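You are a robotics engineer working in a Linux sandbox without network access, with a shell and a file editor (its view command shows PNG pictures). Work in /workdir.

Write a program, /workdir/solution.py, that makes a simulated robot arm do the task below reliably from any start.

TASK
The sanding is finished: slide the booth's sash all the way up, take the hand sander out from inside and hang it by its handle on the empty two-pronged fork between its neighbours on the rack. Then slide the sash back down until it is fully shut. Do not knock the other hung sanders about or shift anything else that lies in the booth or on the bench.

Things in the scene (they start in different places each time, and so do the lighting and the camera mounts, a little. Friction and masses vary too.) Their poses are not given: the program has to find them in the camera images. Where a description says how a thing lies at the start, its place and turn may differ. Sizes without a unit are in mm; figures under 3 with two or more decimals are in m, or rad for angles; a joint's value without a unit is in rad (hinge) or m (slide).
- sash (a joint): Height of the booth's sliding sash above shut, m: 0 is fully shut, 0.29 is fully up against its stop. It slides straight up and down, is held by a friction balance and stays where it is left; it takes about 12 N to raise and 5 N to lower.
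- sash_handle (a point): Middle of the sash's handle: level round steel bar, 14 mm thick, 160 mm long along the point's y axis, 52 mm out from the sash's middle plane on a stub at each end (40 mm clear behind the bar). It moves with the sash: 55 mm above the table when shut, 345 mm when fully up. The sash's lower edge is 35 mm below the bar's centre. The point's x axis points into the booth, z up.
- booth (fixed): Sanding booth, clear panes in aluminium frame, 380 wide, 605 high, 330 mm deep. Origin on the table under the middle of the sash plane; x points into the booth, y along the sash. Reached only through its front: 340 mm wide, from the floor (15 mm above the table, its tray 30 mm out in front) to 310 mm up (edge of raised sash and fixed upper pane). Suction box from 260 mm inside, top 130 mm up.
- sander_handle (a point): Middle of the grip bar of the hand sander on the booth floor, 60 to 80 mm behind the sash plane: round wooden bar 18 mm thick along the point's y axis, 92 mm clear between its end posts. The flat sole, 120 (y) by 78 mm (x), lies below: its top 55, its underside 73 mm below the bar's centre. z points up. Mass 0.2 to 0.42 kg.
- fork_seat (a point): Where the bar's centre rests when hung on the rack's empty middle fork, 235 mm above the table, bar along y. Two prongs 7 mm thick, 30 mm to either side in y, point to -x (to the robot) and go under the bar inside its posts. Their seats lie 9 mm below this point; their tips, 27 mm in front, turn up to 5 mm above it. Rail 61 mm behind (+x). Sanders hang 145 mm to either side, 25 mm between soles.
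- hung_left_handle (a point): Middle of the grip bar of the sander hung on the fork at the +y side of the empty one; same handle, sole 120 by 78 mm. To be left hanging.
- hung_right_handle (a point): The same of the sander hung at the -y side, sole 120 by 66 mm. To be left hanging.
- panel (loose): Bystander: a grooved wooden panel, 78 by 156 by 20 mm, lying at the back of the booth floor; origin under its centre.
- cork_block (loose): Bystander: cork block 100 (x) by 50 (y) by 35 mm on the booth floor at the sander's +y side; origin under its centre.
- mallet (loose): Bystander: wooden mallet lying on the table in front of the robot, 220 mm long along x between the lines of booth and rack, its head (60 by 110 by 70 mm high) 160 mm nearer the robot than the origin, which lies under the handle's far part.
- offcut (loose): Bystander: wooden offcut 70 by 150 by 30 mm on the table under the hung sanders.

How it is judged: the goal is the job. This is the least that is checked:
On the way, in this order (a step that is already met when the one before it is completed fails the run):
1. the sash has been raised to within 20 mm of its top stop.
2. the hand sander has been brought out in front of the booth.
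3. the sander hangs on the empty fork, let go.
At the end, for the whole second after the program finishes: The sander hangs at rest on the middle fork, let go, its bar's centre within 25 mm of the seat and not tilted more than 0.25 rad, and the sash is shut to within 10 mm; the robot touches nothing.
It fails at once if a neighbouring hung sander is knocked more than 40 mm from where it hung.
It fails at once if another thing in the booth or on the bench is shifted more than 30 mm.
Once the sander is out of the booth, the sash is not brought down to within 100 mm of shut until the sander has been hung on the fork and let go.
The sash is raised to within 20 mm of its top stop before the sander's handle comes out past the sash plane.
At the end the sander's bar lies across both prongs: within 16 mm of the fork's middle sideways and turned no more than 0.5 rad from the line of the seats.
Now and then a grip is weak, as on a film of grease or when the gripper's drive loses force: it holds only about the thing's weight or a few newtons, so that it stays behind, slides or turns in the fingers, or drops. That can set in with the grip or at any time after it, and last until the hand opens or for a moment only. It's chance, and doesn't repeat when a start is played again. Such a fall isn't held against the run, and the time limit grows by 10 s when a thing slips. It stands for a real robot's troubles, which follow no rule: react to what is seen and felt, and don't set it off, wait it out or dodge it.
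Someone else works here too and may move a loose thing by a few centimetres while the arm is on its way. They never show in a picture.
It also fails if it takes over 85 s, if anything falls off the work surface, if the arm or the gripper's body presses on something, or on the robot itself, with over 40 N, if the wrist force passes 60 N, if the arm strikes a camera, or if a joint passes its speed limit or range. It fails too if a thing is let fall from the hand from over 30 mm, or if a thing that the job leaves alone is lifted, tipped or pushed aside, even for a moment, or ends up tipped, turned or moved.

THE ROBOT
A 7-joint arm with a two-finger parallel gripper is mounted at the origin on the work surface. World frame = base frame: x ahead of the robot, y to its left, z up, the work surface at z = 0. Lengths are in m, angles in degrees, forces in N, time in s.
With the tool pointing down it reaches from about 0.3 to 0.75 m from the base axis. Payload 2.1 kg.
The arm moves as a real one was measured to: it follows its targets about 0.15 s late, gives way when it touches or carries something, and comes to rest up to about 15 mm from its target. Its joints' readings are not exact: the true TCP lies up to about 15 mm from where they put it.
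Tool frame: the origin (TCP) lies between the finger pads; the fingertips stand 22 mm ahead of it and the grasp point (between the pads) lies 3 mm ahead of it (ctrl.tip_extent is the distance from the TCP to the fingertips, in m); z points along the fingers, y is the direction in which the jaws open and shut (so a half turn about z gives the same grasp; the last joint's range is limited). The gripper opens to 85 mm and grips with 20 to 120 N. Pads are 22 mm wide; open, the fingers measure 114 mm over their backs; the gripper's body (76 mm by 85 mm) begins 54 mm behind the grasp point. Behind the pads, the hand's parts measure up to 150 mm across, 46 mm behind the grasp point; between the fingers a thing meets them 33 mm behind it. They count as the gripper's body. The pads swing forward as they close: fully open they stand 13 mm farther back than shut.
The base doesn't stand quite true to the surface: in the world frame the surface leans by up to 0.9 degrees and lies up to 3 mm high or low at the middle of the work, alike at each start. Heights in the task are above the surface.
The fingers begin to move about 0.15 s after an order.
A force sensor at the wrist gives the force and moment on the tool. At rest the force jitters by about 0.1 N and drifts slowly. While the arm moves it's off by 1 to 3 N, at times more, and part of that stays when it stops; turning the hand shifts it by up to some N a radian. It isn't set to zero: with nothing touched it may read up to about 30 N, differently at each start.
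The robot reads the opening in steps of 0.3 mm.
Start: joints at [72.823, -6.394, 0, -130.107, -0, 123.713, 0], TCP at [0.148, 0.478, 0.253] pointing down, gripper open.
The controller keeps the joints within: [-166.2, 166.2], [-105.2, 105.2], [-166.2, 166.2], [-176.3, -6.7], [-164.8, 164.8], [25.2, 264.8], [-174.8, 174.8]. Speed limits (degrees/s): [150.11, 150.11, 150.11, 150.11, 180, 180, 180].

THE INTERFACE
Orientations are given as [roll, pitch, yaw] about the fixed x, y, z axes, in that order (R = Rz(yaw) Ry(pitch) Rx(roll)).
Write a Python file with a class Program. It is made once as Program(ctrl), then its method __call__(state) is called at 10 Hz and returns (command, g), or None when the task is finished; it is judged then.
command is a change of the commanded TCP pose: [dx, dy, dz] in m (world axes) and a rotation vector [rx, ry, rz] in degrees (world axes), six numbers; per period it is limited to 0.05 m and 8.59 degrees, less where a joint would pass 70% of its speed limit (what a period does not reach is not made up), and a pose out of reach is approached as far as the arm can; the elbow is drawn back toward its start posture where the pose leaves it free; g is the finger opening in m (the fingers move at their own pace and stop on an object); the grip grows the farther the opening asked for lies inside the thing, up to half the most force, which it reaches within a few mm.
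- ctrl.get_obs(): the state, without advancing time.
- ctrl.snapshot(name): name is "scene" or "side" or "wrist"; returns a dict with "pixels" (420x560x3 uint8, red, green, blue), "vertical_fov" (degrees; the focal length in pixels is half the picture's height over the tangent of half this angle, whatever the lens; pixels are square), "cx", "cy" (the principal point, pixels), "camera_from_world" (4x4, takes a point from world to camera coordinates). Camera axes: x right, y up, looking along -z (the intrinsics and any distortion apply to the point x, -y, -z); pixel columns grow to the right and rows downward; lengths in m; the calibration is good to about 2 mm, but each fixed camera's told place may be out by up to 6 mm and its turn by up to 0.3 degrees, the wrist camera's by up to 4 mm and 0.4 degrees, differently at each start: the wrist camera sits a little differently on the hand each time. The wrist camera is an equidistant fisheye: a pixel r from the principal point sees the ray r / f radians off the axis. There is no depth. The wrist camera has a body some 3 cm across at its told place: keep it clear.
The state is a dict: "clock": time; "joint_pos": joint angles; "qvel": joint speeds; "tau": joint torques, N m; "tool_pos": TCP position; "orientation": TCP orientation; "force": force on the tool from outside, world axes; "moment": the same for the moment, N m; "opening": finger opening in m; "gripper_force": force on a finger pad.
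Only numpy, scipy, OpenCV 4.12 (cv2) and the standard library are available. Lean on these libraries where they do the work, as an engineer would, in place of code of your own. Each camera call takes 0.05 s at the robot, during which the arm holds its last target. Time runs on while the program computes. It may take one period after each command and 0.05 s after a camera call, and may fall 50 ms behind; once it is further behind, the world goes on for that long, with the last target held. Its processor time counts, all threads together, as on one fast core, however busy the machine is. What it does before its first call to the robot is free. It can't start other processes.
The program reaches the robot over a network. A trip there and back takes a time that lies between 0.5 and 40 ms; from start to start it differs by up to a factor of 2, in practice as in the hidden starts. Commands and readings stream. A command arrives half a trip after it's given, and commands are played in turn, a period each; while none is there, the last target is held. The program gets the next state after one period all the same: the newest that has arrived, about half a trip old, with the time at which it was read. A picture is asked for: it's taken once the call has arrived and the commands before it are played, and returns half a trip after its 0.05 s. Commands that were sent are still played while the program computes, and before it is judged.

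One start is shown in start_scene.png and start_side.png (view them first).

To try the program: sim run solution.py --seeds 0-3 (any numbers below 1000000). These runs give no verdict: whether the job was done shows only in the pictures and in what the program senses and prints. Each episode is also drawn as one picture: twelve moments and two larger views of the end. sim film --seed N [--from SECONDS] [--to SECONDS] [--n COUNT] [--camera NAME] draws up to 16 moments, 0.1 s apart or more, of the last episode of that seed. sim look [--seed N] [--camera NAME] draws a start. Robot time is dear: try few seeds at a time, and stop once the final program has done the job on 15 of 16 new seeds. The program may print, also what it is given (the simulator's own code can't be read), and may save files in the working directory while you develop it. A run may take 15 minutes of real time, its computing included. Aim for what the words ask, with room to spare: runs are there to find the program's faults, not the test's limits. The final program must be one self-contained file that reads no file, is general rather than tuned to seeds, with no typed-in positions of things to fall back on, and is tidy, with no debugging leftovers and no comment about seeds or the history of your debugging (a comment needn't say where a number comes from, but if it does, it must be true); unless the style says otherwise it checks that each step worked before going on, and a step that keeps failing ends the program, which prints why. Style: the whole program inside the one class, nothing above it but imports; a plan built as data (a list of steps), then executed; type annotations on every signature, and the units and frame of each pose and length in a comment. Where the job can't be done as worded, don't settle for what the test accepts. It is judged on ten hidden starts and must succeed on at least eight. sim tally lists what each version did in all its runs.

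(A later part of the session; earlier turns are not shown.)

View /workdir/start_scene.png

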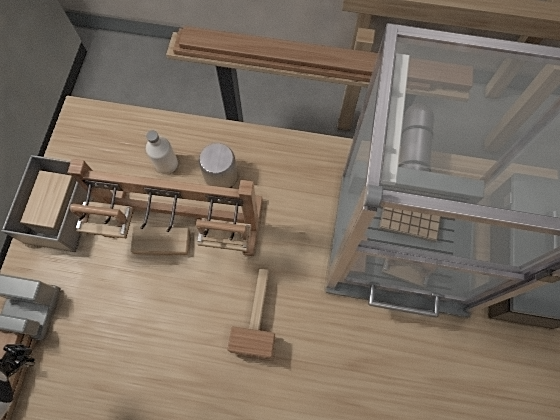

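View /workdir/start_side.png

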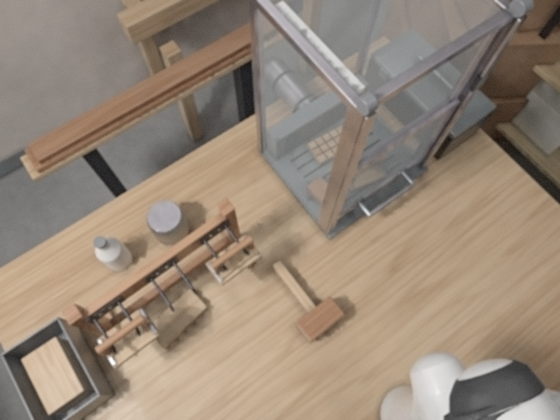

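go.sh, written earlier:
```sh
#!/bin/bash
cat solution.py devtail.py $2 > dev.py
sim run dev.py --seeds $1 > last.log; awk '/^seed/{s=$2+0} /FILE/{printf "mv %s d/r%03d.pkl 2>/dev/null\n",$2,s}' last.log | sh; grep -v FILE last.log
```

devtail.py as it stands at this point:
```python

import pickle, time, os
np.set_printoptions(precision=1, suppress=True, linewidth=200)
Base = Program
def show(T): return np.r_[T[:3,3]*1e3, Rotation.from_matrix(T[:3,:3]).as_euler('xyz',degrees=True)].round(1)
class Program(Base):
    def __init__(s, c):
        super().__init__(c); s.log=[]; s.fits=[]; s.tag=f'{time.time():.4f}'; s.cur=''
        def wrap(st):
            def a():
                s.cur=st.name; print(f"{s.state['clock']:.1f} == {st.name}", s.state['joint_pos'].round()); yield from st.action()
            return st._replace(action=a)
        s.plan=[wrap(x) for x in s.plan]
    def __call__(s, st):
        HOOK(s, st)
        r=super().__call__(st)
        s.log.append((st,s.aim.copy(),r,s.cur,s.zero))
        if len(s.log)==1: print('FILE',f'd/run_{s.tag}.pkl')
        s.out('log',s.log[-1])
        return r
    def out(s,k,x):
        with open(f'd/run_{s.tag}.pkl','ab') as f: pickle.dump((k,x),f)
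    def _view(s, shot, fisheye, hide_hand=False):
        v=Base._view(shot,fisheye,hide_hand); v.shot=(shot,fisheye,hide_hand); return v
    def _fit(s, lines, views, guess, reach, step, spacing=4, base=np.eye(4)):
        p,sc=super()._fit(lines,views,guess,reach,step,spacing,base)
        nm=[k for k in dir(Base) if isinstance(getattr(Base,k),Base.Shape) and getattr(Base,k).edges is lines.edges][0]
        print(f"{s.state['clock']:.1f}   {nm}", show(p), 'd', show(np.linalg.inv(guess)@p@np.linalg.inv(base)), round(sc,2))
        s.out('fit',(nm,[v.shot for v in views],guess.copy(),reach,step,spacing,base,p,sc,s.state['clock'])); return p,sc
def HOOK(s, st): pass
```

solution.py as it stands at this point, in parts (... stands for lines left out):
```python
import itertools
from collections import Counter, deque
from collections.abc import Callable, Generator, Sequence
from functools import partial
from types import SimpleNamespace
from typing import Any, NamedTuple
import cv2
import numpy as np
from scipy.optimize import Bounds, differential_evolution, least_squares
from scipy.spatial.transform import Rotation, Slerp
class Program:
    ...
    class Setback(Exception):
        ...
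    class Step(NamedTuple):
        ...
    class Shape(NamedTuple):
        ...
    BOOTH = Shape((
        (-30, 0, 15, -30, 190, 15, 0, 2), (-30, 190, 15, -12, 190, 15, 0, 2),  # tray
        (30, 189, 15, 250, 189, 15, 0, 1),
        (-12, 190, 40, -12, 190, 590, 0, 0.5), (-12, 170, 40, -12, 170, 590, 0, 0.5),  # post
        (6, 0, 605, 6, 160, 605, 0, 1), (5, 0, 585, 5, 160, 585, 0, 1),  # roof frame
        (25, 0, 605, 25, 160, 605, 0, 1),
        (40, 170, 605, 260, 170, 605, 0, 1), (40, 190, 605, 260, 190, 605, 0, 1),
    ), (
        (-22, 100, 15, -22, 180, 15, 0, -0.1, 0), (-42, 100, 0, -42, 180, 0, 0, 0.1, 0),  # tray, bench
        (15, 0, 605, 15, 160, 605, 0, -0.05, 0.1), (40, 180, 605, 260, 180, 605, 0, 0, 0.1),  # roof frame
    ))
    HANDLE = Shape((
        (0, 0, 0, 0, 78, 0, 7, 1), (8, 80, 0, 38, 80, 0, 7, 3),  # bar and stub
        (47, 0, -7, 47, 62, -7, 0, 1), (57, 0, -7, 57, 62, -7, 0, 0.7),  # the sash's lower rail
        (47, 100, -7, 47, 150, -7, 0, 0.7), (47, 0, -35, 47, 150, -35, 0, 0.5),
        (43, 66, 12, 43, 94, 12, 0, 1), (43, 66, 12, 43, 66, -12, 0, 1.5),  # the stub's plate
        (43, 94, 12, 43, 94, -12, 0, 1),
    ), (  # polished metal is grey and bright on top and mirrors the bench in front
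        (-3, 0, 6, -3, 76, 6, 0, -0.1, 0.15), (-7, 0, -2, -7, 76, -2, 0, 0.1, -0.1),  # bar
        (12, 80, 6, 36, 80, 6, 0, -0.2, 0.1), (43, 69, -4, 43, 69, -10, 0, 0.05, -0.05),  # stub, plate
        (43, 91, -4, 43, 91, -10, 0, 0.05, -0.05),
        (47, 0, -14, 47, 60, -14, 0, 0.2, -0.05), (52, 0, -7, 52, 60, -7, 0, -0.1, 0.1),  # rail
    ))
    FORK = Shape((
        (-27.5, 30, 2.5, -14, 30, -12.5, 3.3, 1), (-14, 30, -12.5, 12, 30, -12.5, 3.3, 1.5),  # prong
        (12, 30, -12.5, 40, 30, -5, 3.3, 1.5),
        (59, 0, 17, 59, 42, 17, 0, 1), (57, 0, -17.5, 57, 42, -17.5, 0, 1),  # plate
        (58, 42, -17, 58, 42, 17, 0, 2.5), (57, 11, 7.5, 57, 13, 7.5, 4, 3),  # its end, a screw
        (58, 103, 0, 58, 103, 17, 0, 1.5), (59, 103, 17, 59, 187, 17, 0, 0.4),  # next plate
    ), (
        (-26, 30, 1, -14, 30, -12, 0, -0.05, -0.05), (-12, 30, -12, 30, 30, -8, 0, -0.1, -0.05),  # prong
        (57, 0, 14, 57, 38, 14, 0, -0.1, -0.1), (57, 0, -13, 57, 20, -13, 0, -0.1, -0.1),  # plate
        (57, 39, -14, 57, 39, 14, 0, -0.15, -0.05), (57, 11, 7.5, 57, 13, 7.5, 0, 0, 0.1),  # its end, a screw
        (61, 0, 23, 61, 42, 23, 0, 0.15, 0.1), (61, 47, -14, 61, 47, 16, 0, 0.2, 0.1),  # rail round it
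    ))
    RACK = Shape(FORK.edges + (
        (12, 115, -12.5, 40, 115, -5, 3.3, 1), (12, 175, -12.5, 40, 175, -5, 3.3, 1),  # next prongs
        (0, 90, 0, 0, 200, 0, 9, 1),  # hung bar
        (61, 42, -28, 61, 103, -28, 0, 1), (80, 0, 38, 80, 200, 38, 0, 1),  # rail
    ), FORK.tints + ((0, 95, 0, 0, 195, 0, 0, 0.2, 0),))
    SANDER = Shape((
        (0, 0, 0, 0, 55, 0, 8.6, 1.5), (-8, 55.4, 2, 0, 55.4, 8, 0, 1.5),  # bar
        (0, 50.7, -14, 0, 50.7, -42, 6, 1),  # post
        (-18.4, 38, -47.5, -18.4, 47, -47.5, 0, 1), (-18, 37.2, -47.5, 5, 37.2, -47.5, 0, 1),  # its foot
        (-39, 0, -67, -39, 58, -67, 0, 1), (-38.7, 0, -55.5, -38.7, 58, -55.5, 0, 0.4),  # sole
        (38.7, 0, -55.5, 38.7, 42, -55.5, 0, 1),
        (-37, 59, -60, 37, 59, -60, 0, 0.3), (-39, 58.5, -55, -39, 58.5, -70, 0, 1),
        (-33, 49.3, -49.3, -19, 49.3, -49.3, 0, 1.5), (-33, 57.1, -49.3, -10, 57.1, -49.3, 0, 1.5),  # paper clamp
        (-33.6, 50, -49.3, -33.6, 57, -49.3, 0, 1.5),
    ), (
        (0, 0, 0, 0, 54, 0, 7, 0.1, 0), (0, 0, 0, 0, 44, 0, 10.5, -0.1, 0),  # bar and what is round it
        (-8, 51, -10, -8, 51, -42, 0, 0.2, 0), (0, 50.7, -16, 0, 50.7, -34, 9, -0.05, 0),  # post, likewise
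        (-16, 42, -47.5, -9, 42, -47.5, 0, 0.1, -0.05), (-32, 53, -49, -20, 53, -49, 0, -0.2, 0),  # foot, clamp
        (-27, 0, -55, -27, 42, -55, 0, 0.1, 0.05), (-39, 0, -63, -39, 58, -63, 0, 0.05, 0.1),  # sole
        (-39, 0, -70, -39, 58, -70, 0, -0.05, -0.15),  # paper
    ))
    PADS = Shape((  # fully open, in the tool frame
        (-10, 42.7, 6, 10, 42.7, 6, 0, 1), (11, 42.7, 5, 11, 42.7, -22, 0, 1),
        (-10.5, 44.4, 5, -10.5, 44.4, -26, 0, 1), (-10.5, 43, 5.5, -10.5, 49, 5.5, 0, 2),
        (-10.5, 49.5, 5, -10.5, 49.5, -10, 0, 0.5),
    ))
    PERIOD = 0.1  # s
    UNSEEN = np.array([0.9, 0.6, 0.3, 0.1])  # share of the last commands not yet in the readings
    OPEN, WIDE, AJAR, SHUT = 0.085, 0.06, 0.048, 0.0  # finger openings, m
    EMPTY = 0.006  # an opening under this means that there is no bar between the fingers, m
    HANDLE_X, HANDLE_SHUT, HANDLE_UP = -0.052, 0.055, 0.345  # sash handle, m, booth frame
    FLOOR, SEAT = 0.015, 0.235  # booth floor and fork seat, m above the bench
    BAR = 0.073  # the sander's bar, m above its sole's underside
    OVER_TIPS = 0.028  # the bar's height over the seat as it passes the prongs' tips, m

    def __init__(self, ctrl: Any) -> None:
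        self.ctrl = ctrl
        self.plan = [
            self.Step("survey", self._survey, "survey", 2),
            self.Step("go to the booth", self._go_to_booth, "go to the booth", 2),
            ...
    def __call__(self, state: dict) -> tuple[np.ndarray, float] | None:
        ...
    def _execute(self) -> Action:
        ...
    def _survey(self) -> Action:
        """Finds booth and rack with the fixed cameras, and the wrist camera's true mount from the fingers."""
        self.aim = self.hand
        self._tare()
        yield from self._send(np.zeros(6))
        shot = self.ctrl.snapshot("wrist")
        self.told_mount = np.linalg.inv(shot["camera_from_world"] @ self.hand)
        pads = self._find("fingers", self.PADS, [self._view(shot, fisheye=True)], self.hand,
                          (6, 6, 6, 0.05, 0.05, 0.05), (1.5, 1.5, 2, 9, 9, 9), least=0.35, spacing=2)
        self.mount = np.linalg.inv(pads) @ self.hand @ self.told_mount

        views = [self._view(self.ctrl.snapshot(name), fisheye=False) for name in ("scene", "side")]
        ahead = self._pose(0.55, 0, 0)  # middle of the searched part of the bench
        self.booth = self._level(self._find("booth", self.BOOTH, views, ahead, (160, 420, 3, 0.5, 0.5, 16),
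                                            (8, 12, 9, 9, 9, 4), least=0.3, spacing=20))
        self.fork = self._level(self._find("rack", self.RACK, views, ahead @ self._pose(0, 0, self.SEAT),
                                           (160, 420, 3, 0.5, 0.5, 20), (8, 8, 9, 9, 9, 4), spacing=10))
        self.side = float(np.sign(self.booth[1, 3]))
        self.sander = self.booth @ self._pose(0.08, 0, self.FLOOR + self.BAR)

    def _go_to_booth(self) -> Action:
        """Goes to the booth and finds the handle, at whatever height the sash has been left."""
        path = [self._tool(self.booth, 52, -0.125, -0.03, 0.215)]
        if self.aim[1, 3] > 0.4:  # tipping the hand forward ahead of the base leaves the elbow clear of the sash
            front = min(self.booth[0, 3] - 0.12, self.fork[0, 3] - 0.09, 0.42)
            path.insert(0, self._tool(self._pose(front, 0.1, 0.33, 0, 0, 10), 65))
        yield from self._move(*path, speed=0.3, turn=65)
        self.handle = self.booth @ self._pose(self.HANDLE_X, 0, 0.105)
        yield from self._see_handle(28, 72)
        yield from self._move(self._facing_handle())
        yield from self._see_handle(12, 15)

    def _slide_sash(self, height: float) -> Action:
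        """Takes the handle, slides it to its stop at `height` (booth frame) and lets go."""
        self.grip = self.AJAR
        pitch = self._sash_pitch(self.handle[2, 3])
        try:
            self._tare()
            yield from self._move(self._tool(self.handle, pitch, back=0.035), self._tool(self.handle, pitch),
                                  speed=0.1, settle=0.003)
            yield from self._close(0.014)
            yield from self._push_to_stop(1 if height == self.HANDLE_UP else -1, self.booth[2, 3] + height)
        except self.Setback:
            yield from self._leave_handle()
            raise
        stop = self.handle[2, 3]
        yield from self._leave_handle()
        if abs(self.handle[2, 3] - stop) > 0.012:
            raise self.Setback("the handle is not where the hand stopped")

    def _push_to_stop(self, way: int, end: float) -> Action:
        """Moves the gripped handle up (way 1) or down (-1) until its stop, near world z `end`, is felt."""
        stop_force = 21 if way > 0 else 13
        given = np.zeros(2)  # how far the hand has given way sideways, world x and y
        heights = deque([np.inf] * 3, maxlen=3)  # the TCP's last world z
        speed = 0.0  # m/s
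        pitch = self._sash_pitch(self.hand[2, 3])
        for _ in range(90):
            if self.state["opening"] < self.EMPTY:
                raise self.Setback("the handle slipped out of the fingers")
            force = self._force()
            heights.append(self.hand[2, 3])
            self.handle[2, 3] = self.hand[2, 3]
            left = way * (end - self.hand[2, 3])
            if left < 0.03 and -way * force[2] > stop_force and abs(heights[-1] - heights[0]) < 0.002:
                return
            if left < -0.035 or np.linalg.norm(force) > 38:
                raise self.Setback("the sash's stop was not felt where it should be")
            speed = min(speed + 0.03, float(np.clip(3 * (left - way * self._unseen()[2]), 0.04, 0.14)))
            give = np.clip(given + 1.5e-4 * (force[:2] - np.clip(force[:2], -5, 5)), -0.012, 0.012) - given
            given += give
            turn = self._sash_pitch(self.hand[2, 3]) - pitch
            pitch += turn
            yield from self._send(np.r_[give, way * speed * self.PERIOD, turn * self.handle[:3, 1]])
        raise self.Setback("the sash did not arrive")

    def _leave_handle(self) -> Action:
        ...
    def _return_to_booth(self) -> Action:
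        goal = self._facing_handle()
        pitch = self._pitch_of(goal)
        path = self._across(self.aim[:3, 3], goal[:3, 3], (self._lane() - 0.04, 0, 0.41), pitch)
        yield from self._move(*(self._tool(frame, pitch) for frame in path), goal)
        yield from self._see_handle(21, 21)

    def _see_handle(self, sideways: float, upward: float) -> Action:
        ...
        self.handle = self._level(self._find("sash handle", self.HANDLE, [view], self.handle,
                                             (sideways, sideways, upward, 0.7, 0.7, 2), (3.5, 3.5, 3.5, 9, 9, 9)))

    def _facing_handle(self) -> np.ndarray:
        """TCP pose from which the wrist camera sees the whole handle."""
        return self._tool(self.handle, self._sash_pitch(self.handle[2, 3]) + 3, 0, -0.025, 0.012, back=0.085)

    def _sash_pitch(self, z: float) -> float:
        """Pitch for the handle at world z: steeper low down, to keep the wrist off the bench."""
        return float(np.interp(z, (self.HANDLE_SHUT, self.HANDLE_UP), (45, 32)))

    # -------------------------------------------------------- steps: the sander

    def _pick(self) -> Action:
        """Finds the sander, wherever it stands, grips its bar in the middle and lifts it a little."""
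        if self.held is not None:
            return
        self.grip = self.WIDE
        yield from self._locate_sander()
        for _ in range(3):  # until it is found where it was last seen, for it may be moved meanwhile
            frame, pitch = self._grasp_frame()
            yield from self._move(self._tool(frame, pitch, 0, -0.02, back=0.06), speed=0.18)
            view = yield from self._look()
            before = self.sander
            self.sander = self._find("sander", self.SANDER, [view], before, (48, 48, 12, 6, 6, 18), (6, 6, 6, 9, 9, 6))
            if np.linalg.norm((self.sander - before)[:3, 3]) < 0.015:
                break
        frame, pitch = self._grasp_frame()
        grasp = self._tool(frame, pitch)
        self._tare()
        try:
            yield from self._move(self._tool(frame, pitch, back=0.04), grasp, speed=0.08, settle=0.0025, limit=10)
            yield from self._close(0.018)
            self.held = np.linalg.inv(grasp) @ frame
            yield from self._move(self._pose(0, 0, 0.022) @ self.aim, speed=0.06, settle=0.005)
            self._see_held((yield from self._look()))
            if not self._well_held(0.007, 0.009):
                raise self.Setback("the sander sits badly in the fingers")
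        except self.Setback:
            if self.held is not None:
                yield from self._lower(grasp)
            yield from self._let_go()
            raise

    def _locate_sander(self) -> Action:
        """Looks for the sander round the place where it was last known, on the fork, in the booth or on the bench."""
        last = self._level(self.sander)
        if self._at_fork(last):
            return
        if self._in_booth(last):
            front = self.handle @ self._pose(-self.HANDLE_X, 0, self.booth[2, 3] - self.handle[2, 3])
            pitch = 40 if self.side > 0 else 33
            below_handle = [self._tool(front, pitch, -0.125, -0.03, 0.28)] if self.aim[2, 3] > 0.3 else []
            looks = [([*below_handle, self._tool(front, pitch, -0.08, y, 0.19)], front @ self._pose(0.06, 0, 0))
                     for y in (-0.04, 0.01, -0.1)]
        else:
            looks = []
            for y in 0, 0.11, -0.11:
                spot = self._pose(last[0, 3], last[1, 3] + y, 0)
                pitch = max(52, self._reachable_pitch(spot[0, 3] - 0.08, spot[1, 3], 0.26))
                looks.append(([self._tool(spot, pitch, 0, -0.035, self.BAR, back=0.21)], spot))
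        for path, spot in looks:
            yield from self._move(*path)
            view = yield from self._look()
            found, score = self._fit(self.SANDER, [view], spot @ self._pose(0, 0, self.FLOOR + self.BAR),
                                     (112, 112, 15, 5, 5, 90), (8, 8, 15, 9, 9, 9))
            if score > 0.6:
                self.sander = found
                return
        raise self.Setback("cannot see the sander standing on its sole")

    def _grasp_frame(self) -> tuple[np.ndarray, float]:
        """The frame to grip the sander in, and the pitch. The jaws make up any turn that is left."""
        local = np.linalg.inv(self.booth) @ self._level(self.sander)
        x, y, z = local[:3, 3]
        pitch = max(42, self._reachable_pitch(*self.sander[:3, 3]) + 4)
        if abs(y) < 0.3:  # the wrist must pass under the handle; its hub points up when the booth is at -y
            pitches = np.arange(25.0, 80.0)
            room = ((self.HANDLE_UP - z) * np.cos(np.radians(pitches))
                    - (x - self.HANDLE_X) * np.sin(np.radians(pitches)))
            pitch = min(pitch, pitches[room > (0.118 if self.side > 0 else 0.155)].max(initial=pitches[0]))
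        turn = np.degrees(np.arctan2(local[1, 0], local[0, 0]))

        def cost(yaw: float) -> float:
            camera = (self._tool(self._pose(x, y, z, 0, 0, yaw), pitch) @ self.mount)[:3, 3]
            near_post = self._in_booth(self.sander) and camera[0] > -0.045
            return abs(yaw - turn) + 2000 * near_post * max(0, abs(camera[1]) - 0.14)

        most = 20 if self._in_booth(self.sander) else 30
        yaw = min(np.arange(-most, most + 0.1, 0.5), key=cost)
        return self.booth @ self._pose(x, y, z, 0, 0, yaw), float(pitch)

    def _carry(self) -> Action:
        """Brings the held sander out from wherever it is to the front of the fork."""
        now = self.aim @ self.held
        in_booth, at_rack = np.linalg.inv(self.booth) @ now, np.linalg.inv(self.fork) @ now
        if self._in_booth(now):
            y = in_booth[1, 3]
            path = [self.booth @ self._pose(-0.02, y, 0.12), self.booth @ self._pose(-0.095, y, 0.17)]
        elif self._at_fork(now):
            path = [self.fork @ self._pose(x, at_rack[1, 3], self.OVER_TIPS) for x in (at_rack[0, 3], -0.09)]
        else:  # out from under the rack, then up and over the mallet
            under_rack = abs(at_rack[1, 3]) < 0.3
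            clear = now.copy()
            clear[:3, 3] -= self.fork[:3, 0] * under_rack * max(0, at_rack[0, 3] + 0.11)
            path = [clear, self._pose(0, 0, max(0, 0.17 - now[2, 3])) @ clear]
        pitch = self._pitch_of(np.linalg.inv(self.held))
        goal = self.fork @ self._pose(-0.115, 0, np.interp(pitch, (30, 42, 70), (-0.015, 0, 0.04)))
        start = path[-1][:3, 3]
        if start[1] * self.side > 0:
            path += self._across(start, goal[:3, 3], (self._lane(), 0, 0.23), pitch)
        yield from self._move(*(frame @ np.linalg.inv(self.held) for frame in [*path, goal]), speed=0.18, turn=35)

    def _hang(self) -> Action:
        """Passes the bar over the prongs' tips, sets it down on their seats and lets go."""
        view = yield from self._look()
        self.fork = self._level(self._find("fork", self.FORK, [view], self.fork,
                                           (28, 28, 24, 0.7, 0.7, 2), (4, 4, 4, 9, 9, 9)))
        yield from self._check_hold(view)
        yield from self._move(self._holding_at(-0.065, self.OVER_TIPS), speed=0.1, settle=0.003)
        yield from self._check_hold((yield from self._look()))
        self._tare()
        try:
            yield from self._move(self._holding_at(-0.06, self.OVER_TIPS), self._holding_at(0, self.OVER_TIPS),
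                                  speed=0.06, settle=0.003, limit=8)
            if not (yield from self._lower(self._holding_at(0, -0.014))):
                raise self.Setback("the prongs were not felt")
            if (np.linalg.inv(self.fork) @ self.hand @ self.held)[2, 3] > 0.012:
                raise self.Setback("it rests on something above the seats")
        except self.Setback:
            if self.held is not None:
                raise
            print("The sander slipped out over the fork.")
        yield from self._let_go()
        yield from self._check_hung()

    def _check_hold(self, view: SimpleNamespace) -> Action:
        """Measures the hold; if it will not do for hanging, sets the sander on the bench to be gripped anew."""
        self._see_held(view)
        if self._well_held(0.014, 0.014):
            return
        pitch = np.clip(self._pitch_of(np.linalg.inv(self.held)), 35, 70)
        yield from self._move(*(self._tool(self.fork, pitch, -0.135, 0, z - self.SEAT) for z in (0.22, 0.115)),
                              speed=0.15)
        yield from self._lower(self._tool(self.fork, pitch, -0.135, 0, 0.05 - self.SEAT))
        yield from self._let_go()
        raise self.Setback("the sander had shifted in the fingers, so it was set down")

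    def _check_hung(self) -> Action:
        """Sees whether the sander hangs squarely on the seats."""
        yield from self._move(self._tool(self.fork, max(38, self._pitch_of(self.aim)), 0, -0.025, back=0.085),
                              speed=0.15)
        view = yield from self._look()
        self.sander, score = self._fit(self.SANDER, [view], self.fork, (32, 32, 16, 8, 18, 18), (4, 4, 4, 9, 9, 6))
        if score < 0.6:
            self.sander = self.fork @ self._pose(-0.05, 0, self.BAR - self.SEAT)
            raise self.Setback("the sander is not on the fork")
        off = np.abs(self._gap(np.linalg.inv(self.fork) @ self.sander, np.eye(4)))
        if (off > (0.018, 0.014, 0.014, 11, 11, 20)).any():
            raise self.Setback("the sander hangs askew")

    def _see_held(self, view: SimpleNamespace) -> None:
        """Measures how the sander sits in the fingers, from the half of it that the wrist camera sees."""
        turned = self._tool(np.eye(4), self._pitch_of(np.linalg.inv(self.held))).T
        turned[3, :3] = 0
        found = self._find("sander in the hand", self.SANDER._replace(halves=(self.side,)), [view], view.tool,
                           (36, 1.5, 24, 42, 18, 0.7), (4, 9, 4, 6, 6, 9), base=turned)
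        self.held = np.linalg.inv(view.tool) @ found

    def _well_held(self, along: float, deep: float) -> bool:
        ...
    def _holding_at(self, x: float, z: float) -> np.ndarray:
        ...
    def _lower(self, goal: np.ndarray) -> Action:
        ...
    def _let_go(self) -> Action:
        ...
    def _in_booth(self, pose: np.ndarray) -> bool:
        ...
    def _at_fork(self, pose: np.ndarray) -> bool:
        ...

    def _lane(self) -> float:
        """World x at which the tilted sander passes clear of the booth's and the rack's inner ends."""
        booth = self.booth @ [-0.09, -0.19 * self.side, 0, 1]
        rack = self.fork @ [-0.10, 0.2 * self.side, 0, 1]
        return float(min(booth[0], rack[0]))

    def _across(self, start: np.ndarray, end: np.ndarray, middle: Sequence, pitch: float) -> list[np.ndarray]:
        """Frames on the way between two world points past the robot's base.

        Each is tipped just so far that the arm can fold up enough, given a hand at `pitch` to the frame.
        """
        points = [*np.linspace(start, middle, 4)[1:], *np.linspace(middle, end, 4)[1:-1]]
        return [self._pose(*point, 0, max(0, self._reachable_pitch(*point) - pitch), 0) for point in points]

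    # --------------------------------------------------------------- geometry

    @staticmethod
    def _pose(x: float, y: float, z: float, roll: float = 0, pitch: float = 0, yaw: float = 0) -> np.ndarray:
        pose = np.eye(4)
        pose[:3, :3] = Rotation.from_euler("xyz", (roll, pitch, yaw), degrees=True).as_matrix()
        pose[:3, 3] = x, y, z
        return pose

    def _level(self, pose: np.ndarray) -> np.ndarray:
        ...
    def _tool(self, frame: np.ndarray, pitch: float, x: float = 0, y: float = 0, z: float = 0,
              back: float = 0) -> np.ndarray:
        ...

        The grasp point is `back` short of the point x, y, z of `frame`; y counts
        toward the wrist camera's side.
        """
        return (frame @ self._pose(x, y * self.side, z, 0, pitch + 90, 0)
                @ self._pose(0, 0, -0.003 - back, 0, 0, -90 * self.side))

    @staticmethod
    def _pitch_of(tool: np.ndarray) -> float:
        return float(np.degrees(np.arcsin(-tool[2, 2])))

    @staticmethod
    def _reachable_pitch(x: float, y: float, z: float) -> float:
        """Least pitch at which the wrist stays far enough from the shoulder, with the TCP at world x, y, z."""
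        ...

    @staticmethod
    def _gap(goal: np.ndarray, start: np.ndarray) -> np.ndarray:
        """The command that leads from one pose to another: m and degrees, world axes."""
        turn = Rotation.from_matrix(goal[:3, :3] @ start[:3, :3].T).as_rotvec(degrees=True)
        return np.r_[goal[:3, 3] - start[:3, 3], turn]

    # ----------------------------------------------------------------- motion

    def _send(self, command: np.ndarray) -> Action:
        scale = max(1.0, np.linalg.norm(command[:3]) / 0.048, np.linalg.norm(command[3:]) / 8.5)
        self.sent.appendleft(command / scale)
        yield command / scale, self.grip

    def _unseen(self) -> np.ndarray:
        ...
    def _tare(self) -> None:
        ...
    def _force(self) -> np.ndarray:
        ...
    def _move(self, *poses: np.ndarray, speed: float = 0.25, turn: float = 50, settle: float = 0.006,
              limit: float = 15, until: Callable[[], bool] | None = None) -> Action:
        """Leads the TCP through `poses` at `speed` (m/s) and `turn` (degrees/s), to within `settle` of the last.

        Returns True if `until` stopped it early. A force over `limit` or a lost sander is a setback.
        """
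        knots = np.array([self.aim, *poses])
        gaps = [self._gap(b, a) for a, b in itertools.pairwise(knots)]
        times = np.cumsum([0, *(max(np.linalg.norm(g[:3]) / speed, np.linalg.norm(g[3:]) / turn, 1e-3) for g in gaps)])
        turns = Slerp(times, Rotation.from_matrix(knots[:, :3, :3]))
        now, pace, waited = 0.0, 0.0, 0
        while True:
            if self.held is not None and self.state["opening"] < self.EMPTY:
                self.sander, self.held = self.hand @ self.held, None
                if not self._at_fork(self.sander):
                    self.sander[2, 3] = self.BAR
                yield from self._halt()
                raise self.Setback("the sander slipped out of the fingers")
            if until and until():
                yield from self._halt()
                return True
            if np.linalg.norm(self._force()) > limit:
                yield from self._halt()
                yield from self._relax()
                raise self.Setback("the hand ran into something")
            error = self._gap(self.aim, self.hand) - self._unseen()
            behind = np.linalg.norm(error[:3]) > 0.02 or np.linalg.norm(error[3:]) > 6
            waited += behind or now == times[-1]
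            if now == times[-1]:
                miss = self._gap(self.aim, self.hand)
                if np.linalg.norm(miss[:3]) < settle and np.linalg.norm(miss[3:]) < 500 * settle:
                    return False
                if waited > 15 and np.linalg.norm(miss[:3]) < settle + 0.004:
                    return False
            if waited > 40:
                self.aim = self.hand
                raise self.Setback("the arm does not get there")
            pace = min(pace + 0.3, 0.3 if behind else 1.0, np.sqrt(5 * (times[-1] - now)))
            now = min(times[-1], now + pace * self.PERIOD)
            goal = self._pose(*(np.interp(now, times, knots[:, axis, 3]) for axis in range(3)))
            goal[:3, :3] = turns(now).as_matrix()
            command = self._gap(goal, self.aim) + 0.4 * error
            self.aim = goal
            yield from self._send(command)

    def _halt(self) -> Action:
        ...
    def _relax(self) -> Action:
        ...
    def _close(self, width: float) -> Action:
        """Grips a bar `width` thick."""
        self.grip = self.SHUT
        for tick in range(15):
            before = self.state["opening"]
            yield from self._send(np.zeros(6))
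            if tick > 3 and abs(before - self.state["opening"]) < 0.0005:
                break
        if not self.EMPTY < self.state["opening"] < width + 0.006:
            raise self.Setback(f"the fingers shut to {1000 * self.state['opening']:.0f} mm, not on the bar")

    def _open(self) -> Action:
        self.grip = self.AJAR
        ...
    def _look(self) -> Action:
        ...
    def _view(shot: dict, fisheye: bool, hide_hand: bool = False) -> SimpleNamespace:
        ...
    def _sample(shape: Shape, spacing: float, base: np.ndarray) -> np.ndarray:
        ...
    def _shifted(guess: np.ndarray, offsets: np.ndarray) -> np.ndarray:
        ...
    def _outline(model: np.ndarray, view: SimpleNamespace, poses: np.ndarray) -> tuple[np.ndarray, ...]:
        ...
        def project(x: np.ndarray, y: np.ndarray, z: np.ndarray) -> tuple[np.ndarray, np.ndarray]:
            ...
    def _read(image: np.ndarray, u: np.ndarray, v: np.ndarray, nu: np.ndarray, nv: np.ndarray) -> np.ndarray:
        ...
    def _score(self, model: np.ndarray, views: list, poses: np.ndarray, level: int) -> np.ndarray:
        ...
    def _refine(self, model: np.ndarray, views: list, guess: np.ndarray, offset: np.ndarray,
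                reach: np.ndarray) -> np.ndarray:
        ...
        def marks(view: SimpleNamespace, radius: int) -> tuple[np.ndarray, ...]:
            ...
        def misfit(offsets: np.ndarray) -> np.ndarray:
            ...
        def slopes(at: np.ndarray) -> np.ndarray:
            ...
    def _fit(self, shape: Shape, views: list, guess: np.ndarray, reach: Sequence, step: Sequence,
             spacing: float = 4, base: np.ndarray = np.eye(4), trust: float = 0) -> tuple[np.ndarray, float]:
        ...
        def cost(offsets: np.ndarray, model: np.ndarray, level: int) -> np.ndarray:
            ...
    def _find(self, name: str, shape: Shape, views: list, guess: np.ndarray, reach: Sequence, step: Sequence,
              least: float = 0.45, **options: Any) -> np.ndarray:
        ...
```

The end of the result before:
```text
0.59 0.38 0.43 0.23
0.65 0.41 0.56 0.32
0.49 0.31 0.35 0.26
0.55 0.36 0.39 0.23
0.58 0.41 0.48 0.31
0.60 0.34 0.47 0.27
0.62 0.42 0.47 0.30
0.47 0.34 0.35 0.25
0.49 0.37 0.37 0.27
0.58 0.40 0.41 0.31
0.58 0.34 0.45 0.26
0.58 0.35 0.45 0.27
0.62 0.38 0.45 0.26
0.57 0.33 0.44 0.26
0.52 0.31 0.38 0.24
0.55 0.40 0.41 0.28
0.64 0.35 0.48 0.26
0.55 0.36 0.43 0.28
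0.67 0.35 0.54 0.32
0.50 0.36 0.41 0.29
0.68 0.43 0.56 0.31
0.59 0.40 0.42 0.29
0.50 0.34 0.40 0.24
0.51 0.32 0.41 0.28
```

```bash
cd /workdir && export OMP_NUM_THREADS=1; python3 - <<'E'
s=open('solution.py').read()
def rep(a,b,n=1):
    global s
    assert s.count(a)==n,(a,s.count(a))
    s=s.replace(a,b)
def cut(a,b,new):
    global s
    i=s.index(a);j=s.index(b,i);s=s[:i]+new+s[j:]
rep("(8, 8, 9, 9, 9, 4), spacing=10))","(8, 8, 9, 9, 9, 4), least=0.33, spacing=10))")
rep("52, -0.125, -0.03, 0.215)]","52, -0.115, -0.02, 0.215)]")
rep("        pitch = self._sash_pitch(self.hand[2, 3])\n        for _ in range(90)","        pitch = self._pitch_of(self.aim)\n        for _ in range(90)")
rep("turn = self._sash_pitch(self.hand[2, 3]) - pitch","turn = np.clip(self._pitch_for(self.handle, self._sash_pitch()) - pitch, -2, 2)")
rep("        pitch = self._sash_pitch(self.handle[2, 3])\n","        pitch = self._pitch_for(self.handle, self._sash_pitch())\n")
rep("self._sash_pitch(self.handle[2, 3]) + 3","self._sash_pitch() + 3")
cut("    def _sash_pitch(","    # ------",'''    def _sash_pitch(self) -> float:
        """Pitch for the handle: steeper low down, to keep the wrist off the bench."""
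        return float(np.interp(self.handle[2, 3], (self.HANDLE_SHUT, self.HANDLE_UP), (45, 32)))

''')
cut("        goal = self._facing_handle()\n","        yield from self._see_handle(21",'''        yield from self._move(self._tool(self._pose(self._lane() - 0.04, 0, 0.41), 38), self._facing_handle())
''')
cut("            yield from self._move(self._tool(frame, pitch, 0, -0.02, back=0.06)","            if np.linalg.norm((self.sander",'''            yield from self._move(self._tool(frame, pitch, 0, -0.025, back=0.08), speed=0.18)
            before = self.sander
            if not self._see_sander((yield from self._look()), self._level(before), (48, 48, 6, 18), (6, 6, 6, 6)):
                raise self.Setback("cannot see the sander from close by")
''')
rep("self._well_held(0.007, 0.009)","self._well_held(0.008, 0.012)")
cut("            pitch = 40 if self.side > 0 else 33","    def _grasp_frame",'''            pitch = 40 if self.side > 0 else 33
            below_handle = [self._tool(front, pitch, -0.125, -0.01, 0.27)] if self.aim[2, 3] > 0.3 else []
            looks = [([*below_handle, self._tool(front, pitch, -0.06, y, 0.17)], front @ self._pose(0.06, 0, 0))
                     for y in (-0.03, 0.02, -0.09)]
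        else:
            spots = [self._pose(last[0, 3], last[1, 3] + y, 0) for y in (0, 0.11, -0.11)]
            looks = [([self._tool(spot, 58, 0, -0.035, self.BAR, back=0.19)], spot) for spot in spots]
        for path, spot in looks:
            yield from self._move(*path)
            guess = spot @ self._pose(0, 0, self.FLOOR + self.BAR)
            if self._see_sander((yield from self._look()), guess, (112, 112, 20, 90), (8, 8, 15, 9)):
                return
        raise self.Setback("cannot see the sander standing on its sole")

    def _see_sander(self, view: SimpleNamespace, guess: np.ndarray, reach: Sequence, step: Sequence) -> bool:
        """Looks for the sander, upright or else propped up on something; `reach` and `step` are in x, y, z, yaw."""
        found, score = self._fit(self.SANDER, [view], guess, np.insert(reach, 3, (2, 2)), np.insert(step, 3, (9, 9)))
        if score < 0.9:
            tilted, better = self._fit(self.SANDER, [view], found, (24, 16, 16, 18, 27, 12), (8, 8, 8, 9, 9, 12))
            if better > score + 0.15:
                found, score = tilted, better
        if score > self.SEEN:
            self.sander = found
        return score > self.SEEN

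''')
rep("        pitch = max(42, self._reachable_pitch(*self.sander[:3, 3]) + 4)\n","        pitch = 42\n")
rep('''        return self.booth @ self._pose(x, y, z, 0, 0, yaw), float(pitch)
''','''        frame = self.booth @ self._pose(x, y, z, 0, 0, yaw)
        return frame, self._pitch_for(frame, pitch)
''')
rep("        grasp = self._tool(frame, pitch)\n","        grasp = self._tool(frame, pitch)\n")
cut("        start = path[-1][:3, 3]\n","        yield from self._move(*(frame @",'''        if path[-1][1, 3] * self.side > 0:
            path.append(self._pose(self._lane(), 0, 0.23))
''')
rep("(28, 28, 24, 0.7, 0.7, 2)","(28, 28, 24, 1, 1, 3)")
rep("self._well_held(0.014, 0.014)","self._well_held(0.014, 0.016)")
rep("if score < 0.6:\n            self.sander = self.fork","if score < self.SEEN:\n            self.sander = self.fork")
cut("        turned = self._tool(np.eye(4)","        self.held = np.linalg.inv(view.tool)",'''        turned = np.eye(4)
        turned[:3, :3] = self._tool(turned, self._pitch_of(np.linalg.inv(self.held)))[:3, :3].T
        bar = view.tool @ self._pose(self.held[0, 3], 0, self.held[2, 3])
        found = self._find("sander in the hand", self.SANDER._replace(halves=(self.side,)), [view], bar,
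                           (36, 1.5, 24, 48, 18, 0.7), (4, 9, 4, 6, 6, 9), base=turned, trust=0.15)
''')
cut("    def _across(","    # ------","")
cut("    @staticmethod\n    def _reachable_pitch","    @staticmethod\n    def _gap",'''    def _unfolded(self, tool: np.ndarray) -> np.ndarray:
        """The TCP pose, tipped down just so far that the wrist keeps clear of the robot's shoulder."""
        tips = np.arange(0, max(80 - self._pitch_of(tool), 1))
        poses = self._shifted(tool, np.outer(tips, (0, 0, 0, -self.side, 0, 0)))
        # The wrist lies 258 mm behind the TCP and 88 mm off the tool's axis: under it, and up to 30 mm to one side.
        x, y, z, _ = (poses @ (0, 0.088 * self.side, -0.258, 1)).T
        span = np.linalg.norm([x, np.maximum(np.abs(y) - 0.03, 0), z - self.SHOULDER], axis=0)
        return poses[np.flatnonzero(span < 0.225).max(initial=0)]

    def _pitch_for(self, frame: np.ndarray, pitch: float) -> float:
        """The least pitch from `pitch` on with which the arm can grip a bar at `frame`."""
        return self._pitch_of(self._unfolded(self._tool(frame, pitch)))

''')
rep("        knots = np.array([self.aim, *poses])\n",'''        knots = np.array([self.aim, *(self._unfolded(pose) for start, end in itertools.pairwise([self.aim, *poses])
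                                      for pose in self._between(start, end))])
''')
rep('''    # ----------------------------------------------------------------- motion
''','''    def _between(self, start: np.ndarray, end: np.ndarray) -> np.ndarray:
        """Poses at most 4 cm apart on the straight way from `start`, up to and including `end`."""
        gap = self._gap(end, start)
        shares = np.linspace(0, 1, int(np.linalg.norm(gap[:3]) / 0.04) + 2)[1:, None]
        poses = np.tile(start, (len(shares), 1, 1))
        poses[:, :3, :3] = Rotation.from_rotvec(shares * gap[3:], degrees=True).as_matrix() @ start[:3, :3]
        poses[:, :3, 3] += shares * gap[:3]
        return poses

    # ----------------------------------------------------------------- motion
''')
rep('''            if tick > 3 and abs(before - self.state["opening"]) < 0.0005:
                break
''','''            firm = self.state["gripper_force"] > 15
            if tick > 3 and abs(before - self.state["opening"]) < 0.0005 and firm:
                break
''')
rep('''mm, not on the bar")
''','''mm, not on the bar")
        if not firm:
            raise self.Setback("the grip is weak")
''')
rep("    OVER_TIPS =","    SHOULDER = 0.333  # world z of the robot's shoulder, m\n    SEEN = 0.7  # least score at which the sander counts as seen\n    OVER_TIPS =")
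open('solution.py','w').write(s)
d=open('devtail.py').read()
d=d.replace("base=np.eye(4)):\n        p,sc=super()._fit(lines,views,guess,reach,step,spacing,base)","base=np.eye(4), trust=0):\n        p,sc=super()._fit(lines,views,guess,reach,step,spacing,base,trust)")
open('devtail.py','w').write(d)
E
mkdir -p d/v5; cp d/r00[0-3].pkl d/v5/; ./go.sh 2,3,13,22
```

```text
seed 2: ran (53.46 s, 3.88 s of it while the program computed)
  peaks (forces smoothed over 0.04 s; joint_speed as a share of its limit): {'wrist_N': 27.64, 'joint_speed': 0.73}
  printed:
    0.0 == survey [  73.   -6.    0. -130.   -0.  124.    0.]
    0.1   PADS [ 148.1  480.5  249.6 -180.     0.3   72.8] d [ 2.9 -0.4  1.3  0.   0.   0. ] 0.67
    0.1   BOOTH [468.4 223.4  -3.    0.2   0.3  -3.8] d [-81.6 223.4  -3.    0.2   0.3  -3.8] 0.58
    0.1   RACK [ 478.2 -258.8  234.6    0.     0.    -2.9] d [ -71.8 -258.8   -0.4    0.     0.    -2.9] 0.5
    0.1 == go to the booth [  73.   -6.    0. -130.    0.  124.    0.]
    5.3   HANDLE [416.  221.1 106.1   0.1  -0.7  -2.7] d [-0.2 -5.8  4.1  0.1 -0.7  1.1] 0.99
    6.3   HANDLE [415.2 221.9 105.3   0.1  -0.5  -2.4] d [-0.9  0.7 -0.9  0.1 -0.5  0.2] 0.94
    6.3 == raise the sash [  -4.  -33.   45. -174.  -12.  176.  146.]
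    14.4   HANDLE [417.  217.5 351.3   0.2  -0.7  -2.6] d [ 2.  -4.3 -1.8  0.2 -0.7 -0.1] 0.81
    14.4 == pick up the sander [  17.  -66.   25. -168.  -21.  149.  145.]
    16.6   SANDER [528.6 167.4  92.7   1.2  -0.4   1.5] d [  1.8 -45.    7.7   1.2  -0.4   4. ] 1.37
    18.1   SANDER [526.9 166.3  91.    0.3  -1.1   0.9] d [-1.7 -1.1 -1.7  0.3 -1.1 -0.5] 1.4
    22.4 s: could not pick up the sander: the sander slipped out of the fingers
    22.4 == pick up the sander [ -80.  -47.  103. -159.  -17.  221.  154.]
    23.8   SANDER [534.9 169.2  91.6   0.7   0.3   1. ] d [  7.9 -43.    6.6   0.7   0.3   3.6] 1.41
    25.2   SANDER [534.5 167.3  89.2   0.5   0.    0.9] d [-0.4 -1.9 -2.4  0.5  0.  -0.2] 1.35
    28.9   SANDER [535.3 170.4 109.8  -1.1   0.7  -0.8] d [ 0.5  0.2  1.1 -1.3  2.9 -0.1] 1.25
    28.9 == carry it to the rack [ -91.  -52.  112. -153.  -16.  223.  156.]
    33.9 == hang it [  12.  -50.  -77. -172.  -28.  181.   51.]
    33.9   FORK [ 470.8 -266.   237.9   -0.1   -0.     0.4] d [-7.  -7.6  3.3 -0.1 -0.   3.3] 1.09
    33.9   SANDER [ 364.2 -247.5  232.7    2.4   -3.1   -0.2] d [-0.5 -0.1 -1.6  2.7 -0.5 -0.1] 1.19
    35.6   SANDER [ 410.6 -267.1  256.5    1.     3.5   -0.4] d [ 0.6  0.7  5.4 -2.7 -0.6  0.1] 1.16
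    41.0   SANDER [ 464.8 -269.9  238.5   -0.2   -2.7    0.3] d [-6.  -3.8  0.7 -0.2 -2.7 -0.1] 1.21
    41.0 == return to the booth [  14.  -45.  -61. -161.    9.  173.   29.]
    44.9   HANDLE [416.4 216.8 350.8   0.2  -1.1  -2.5] d [-0.6 -0.7 -0.6  0.2 -1.1  0. ] 0.83
    44.9 == shut the sash [  -3.  -78.   47. -167.   32.  147.  106.]
    52.0   HANDLE [414.3 223.4  57.4   0.2  -0.3  -2.5] d [-2.3  6.5  0.2  0.2 -0.3 -0. ] 0.73
    Done: the sander hangs on the fork and the sash is shut.
seed 3: ran (60.58 s, 3.8 s of it while the program computed)
  peaks (forces smoothed over 0.04 s; joint_speed as a share of its limit): {'wrist_N': 26.1, 'joint_speed': 0.71}
  printed:
    0.0 == survey [  73.   -6.    0. -130.    0.  124.    0.]
    0.1   PADS [147.5 477.4 252.1 180.    0.3  72.8] d [-0.2 -0.1 -1.2  0.   0.   0. ] 0.7
    0.1   BOOTH [ 534.7 -153.    -0.9   -0.2    0.2    1. ] d [ -15.3 -153.    -0.9   -0.2    0.2    1. ] 0.58
    0.1   RACK [500.3 319.6 236.   -0.    0.   -0.8] d [-49.7 319.6   1.   -0.    0.   -0.8] 0.53
    0.1 == go to the booth [  73.   -6.    0. -130.    0.  124.    0.]
    4.0   HANDLE [ 487.3 -157.4   64.4   -0.2   -0.7    2. ] d [  4.5  -3.6 -39.7  -0.2  -0.7   1. ] 1.08
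    6.2   HANDLE [ 485.8 -151.1   63.8   -0.2   -0.2    1.7] d [-1.2  6.4 -0.6 -0.2 -0.2 -0.3] 1.02
    6.2 == raise the sash [  13.   10.  -53. -164.  -55.  222.  -70.]
    13.8   HANDLE [ 483.1 -158.8  341.8   -0.3   -0.3    1.6] d [-3.  -7.7 -4.  -0.3 -0.3 -0.1] 1.0
    13.8 == pick up the sander [ -46.  -30.   -2. -146. -115.  221.   -1.]
    15.9   SANDER [ 604.9 -169.3   90.4   -0.4   -0.8    4.1] d [  9.4 -13.9   3.3  -0.4  -0.8   2.4] 1.22
    17.7   SANDER [ 603.5 -171.7   91.3   -0.7   -0.1    3.3] d [-1.6 -2.3  0.9 -0.7 -0.1 -0.8] 1.08
    20.8   SANDER [ 605.8 -173.7  111.7   -0.9    1.4    3.8] d [-1.3  0.2  1.4  1.4 -0.1 -0.3] 1.12
    20.8 == carry it to the rack [ -51.   39.   22. -138.  -32.  228. -100.]
    26.1 == hang it [   0.  -18.   52. -153.  -95.  147.   50.]
    26.7   FORK [488.8 320.4 243.6  -0.1   0.4   0.2] d [-11.5   0.6   7.7  -0.1   0.4   1. ] 0.82
    26.7   SANDER [386.1 316.2 214.6   1.    0.9  -0.1] d [ 0.2  0.1 -0.6 -0.2  1.4 -0.2] 1.02
    28.6   SANDER [421.5 321.  274.    0.4  -0.1   0.8] d [-0.1  0.3 -0.6  0.3  2.1 -0.2] 0.93
    34.0   SANDER [489.9 319.2 244.5   2.3 -12.3   0.3] d [  1.1  -1.2   0.9   2.3 -12.3   0.2] 1.02
    34.0 s: could not hang it: the sander hangs askew
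    34.0 == pick up the sander [  41.  -15.    7. -145.  -76.  144.   18.]
    35.2   SANDER [492.8 319.8 242.3   0.7  -0.1   0.3] d [ 2.8  0.5 -2.2  0.7 -0.1 -0.5] 1.05
    38.3   SANDER [494.  319.  266.9  -0.3  -0.7  -0.7] d [-4.1 -0.3 -1.8 -0.4 -1.7 -0.1] 1.07
    38.3 == carry it to the rack [  34.   -5.    2. -138.  -80.  154.   15.]
    40.1 == hang it [  37.  -18.   10. -153.  -76.  150.   21.]
    40.1   FORK [496.9 320.5 243.   -0.3  -0.2  -0.5] d [ 8.   0.  -0.6 -0.3 -0.2 -0.7] 1.08
    40.1   SANDER [375.1 316.9 245.5   1.    0.4   1. ] d [ 0.2 -0.3  1.6  0.2 -0.4 -0.1] 0.91
    41.4   SANDER [434.7 319.9 268.    0.5   1.2   0.1] d [ 0.  -0.1  2.8  2.1  0.4 -0.1] 1.06
    46.5   SANDER [499.9 318.3 242.    1.2   0.5  -0.3] d [ 3.  -2.2 -1.   1.2  0.5  0.2] 1.05
    46.5 == return to the booth [  39.  -14.    8. -142.  -73.  145.   15.]
    50.9   HANDLE [ 489.  -160.4  345.8   -0.4   -0.8    1.6] d [ 5.9 -1.8  4.  -0.4 -0.8  0. ] 0.98
    50.9 == shut the sash [  23.  -73.  -52. -163.  -63.  150.  -73.]
    59.2   HANDLE [ 490.9 -154.4   57.8   -0.1   -0.4    1.9] d [ 2.   6.   0.4 -0.1 -0.4  0.3] 0.95
    Done: the sander hangs on the fork and the sash is shut.
seed 13: ran (45.67 s, 2.02 s of it while the program computed)
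  peaks (forces smoothed over 0.04 s; joint_speed as a share of its limit): {'wrist_N': 27.12, 'joint_speed': 0.73}
  printed:
    0.0 == survey [  73.   -6.    0. -130.    0.  124.   -0.]
    0.1   PADS [ 145.8  478.1  252.  -180.     0.3   72.8] d [-0.  -1.8 -1.   0.   0.   0. ] 0.68
    0.1   BOOTH [ 493.6 -153.4   -0.8    0.1    0.2   -2.2] d [ -56.4 -153.4   -0.8    0.1    0.2   -2.2] 0.66
    0.1   RACK [533.4 304.9 234.7   0.   -0.   -7.6] d [-16.6 304.9  -0.3   0.   -0.   -7.6] 0.62
    0.1 == go to the booth [  73.   -6.    0. -130.   -0.  124.    0.]
    3.9   HANDLE [ 450.3 -158.1  124.5   -0.3   -0.4   -1.2] d [ 8.9 -6.4 20.3 -0.3 -0.4  1. ] 0.94
    4.7   HANDLE [ 449.8 -156.6  124.3   -0.2   -0.4   -1.1] d [-0.6  1.5 -0.3 -0.2 -0.4  0.1] 0.93
    4.7 == raise the sash [  21.  -39.  -57. -167.  -56.  159.  -74.]
    12.9   HANDLE [ 445.  -157.8  340.9   -0.2   -0.1   -1.5] d [-4.7 -1.3 -4.3 -0.2 -0.1 -0.4] 0.85
    12.9 == pick up the sander [ -54.  -34.    3. -146. -122.  225.    6.]
    15.1   SANDER [ 557.9 -155.7   93.2   -0.8   -1.9   -2.9] d [ 0.7  5.1  6.  -0.8 -1.9 -1.4] 1.19
    16.9   SANDER [ 564.9 -153.3   91.2   -0.3   -0.6   -2.8] d [ 6.9  2.8 -2.  -0.3 -0.6  0. ] 1.25
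    20.1   SANDER [ 566.2 -155.2  110.1   -1.3    0.8   -2.1] d [-1.7 -0.2  2.4  0.5 -0.1 -0.1] 1.17
    20.1 == carry it to the rack [ -42.   35.   17. -147.  -19.  237. -102.]
    25.6 == hang it [  10.   -6.   42. -147.  -91.  135.   46.]
    26.2   FORK [532.8 306.4 242.5  -0.2  -0.1  -8.3] d [-0.7  1.4  7.8 -0.2 -0.1 -0.7] 1.08
    26.2   SANDER [418.6 317.1 214.2   0.8  -1.4  -6.5] d [-0.5  0.  -4.7 -2.4  1.6 -0.2] 1.09
    27.6   SANDER [468.5 313.  268.6   1.    2.1  -7.3] d [-0.6  0.2  2.2  2.6  3.3  0.2] 1.09
    32.8   SANDER [535.5 305.1 243.2   0.6  -0.8 -10. ] d [ 2.8 -0.9  0.7  0.6 -0.8 -1.7] 1.07
    32.8 == return to the booth [  42.   -7.    4. -136.  -73.  137.   19.]
    36.5   HANDLE [ 451.3 -160.4  346.1   -0.3   -0.5   -1.6] d [ 6.3 -2.5  5.2 -0.3 -0.5 -0.1] 0.84
    36.5 == shut the sash [  24.  -87.  -48. -166.  -64.  132.  -69.]
    44.3   HANDLE [ 444.7 -154.6   59.5   -0.1    0.1   -1. ] d [-6.8  5.6 10.1 -0.1  0.1  0.6] 0.66
    Done: the sander hangs on the fork and the sash is shut.
seed 22: ran (65.8 s, 3.58 s of it while the program computed)
  peaks (forces smoothed over 0.04 s; joint_speed as a share of its limit): {'wrist_N': 28.27, 'joint_speed': 0.72}
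  printed:
    0.0 == survey [  73.   -6.    0. -130.   -0.  124.    0.]
    0.1   PADS [147.7 479.3 249.1 180.    0.3  72.8] d [ 1.7 -0.4  1.8  0.   0.  -0. ] 0.7
    0.1   BOOTH [ 579.3 -148.2   -1.5    0.2    0.     1.6] d [  29.3 -148.2   -1.5    0.2    0.     1.6] 0.55
    0.1   RACK [484.2 277.2 235.6   0.   -0.    9.6] d [-65.8 277.2   0.6   0.   -0.    9.6] 0.6
    0.1 == go to the booth [  73.   -6.    0. -130.   -0.  124.   -0.]
    5.2   HANDLE [ 539.9 -154.1   93.6   -0.3   -0.2    2.8] d [12.4 -4.8 -9.9 -0.3 -0.2  1.2] 1.02
    7.0   HANDLE [ 540.  -151.1   93.7   -0.2   -0.2    2.8] d [ 0.2  3.   0.2 -0.2 -0.2  0. ] 1.1
    7.0 == raise the sash [  65.  -16.  -93. -164.  -20.  203. -106.]
    15.0   HANDLE [ 541.  -157.1  346.7   -0.3   -0.6    2.9] d [ 0.7 -6.  -3.  -0.3 -0.6  0.1] 0.97
    15.0 == pick up the sander [   6.  -46.  -24. -162.   13.  172. -125.]
    16.8   SANDER [ 662.9 -204.    94.    -1.1   -0.3   -2.1] d [  7.4 -53.    7.5  -1.1  -0.3  -5. ] 1.37
    18.3   SANDER [ 661.3 -205.9   92.3   -1.    -0.5   -2.1] d [-1.5 -1.9 -1.6 -1.  -0.5  0.1] 1.37
    21.5   SANDER [ 664.3 -208.3  112.7    1.4   -0.1    0.2] d [ 0.   0.3  0.2  0.   2.8 -0.2] 1.19
    21.5 == carry it to the rack [ 102.  -68. -115. -129.   11.  220. -163.]
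    27.0 == hang it [ -32.  -24.  100. -169.   59.  215.  -82.]
    27.0   FORK [475.6 280.1 239.2  -0.3   0.2  10. ] d [-8.   4.3  3.7 -0.3  0.2  0.4] 0.92
    27.0   SANDER [371.6 254.9 215.9   2.3   1.4  10.1] d [-0.5  0.3 -0.7 -0.6  3.9 -0. ] 0.9
    28.9   SANDER [412.6 271.2 267.6   0.1  22.6  13.6] d [-0.6  0.2  1.1 22.9  7.  -0.1] 1.07
    35.0 s: could not hang it: the sander had shifted in the fingers, so it was set down
    35.0 == pick up the sander [ -22.  -17.   86. -166.   61.  180.  -96.]
    36.9   SANDER [344.5 249.4  84.   -0.2  -0.7  11.2] d [ 0.5 -5.6 -4.  -0.2 -0.7 11.2] 1.14
    38.6   SANDER [344.7 253.   80.9   0.1  -1.6  11.4] d [ 0.8  3.5 -3.1  0.1 -1.6  0.2] 1.19
    43.0   SANDER [344.3 258.2 100.    2.    5.3  12.9] d [ 2.4 -0.2  5.   5.   1.3  0.1] 1.06
    43.0 == carry it to the rack [ -65.  -27.  128. -172.   28.  221.  -56.]
    44.7 == hang it [  -8.  -46.   73. -167.   64.  174.  -94.]
    44.9   FORK [478.9 276.9 242.3  -0.8   0.1  10.2] d [ 2.8 -3.7  3.1 -0.8  0.1  0.2] 0.96
    44.9   SANDER [359.7 254.2 235.9  -0.2   6.7   9.8] d [-0.2 -0.2 -1.5 -0.8  1.7  0.1] 1.0
    47.5   SANDER [420.7 266.9 267.    1.2  15.8  12.7] d [-0.1  0.   6.5 16.   4.3 -0.2] 1.06
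    50.1 s: could not hang it: it rests on something above the seats
    50.1 == pick up the sander [ -48.  -46.   96. -161.   22.  212.  -51.]
    50.1 == carry it to the rack [ -48.  -46.   96. -161.   22.  212.  -51.]
    51.6 == hang it [  -6.  -44.   67. -174.   23.  183.  -54.]
    51.9   FORK [478.1 278.6 240.2  -0.6   0.1  10.4] d [-0.6  1.8 -2.1 -0.6  0.1  0.2] 0.92
    51.9   SANDER [360.1 259.2 218.6   1.4   8.9   8.5] d [  0.6   0.   -1.9 -12.2   2.7  -0.1] 0.97
    53.4   SANDER [412.4 265.5 266.1   0.3  13.9  11.2] d [-1.  -0.3  0.  13.5  3.9 -0.2] 1.12
    55.2 s: could not hang it: the hand ran into something
    55.2 == pick up the sander [ -46.  -49.   94. -163.   20.  211.  -47.]
    55.2 == carry it to the rack [ -46.  -49.   94. -163.   20.  211.  -47.]
    56.7 == hang it [  -7.  -42.   67. -174.   21.  185.  -53.]
    56.9   FORK [477.1 278.4 240.2  -0.5   0.1  10.3] d [-1.  -0.  -0.  -0.5  0.1 -0.1] 0.91
    56.9   SANDER [361.  259.9 216.9  -0.1  18.8   7.1] d [ 0.  -0.1 -0.3 -3.1  0.1 -0.1] 0.96
    58.4   SANDER [416.3 269.3 264.3   1.3   4.7  15. ] d [ 0.5  0.2  3.6  4.   5.  -0.2] 1.06
    64.5 s: could not hang it: the sander had shifted in the fingers, so it was set down
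    Giving up: 'hang it' failed 4 times.
seed 2 drawn, picture: /workdir/pics/film_36_2.png
seed 3 drawn, picture: /workdir/pics/film_36_3.png
seed 13 drawn, picture: /workdir/pics/film_36_13.png
seed 22 drawn, picture: /workdir/pics/film_36_22.png
4 run
```

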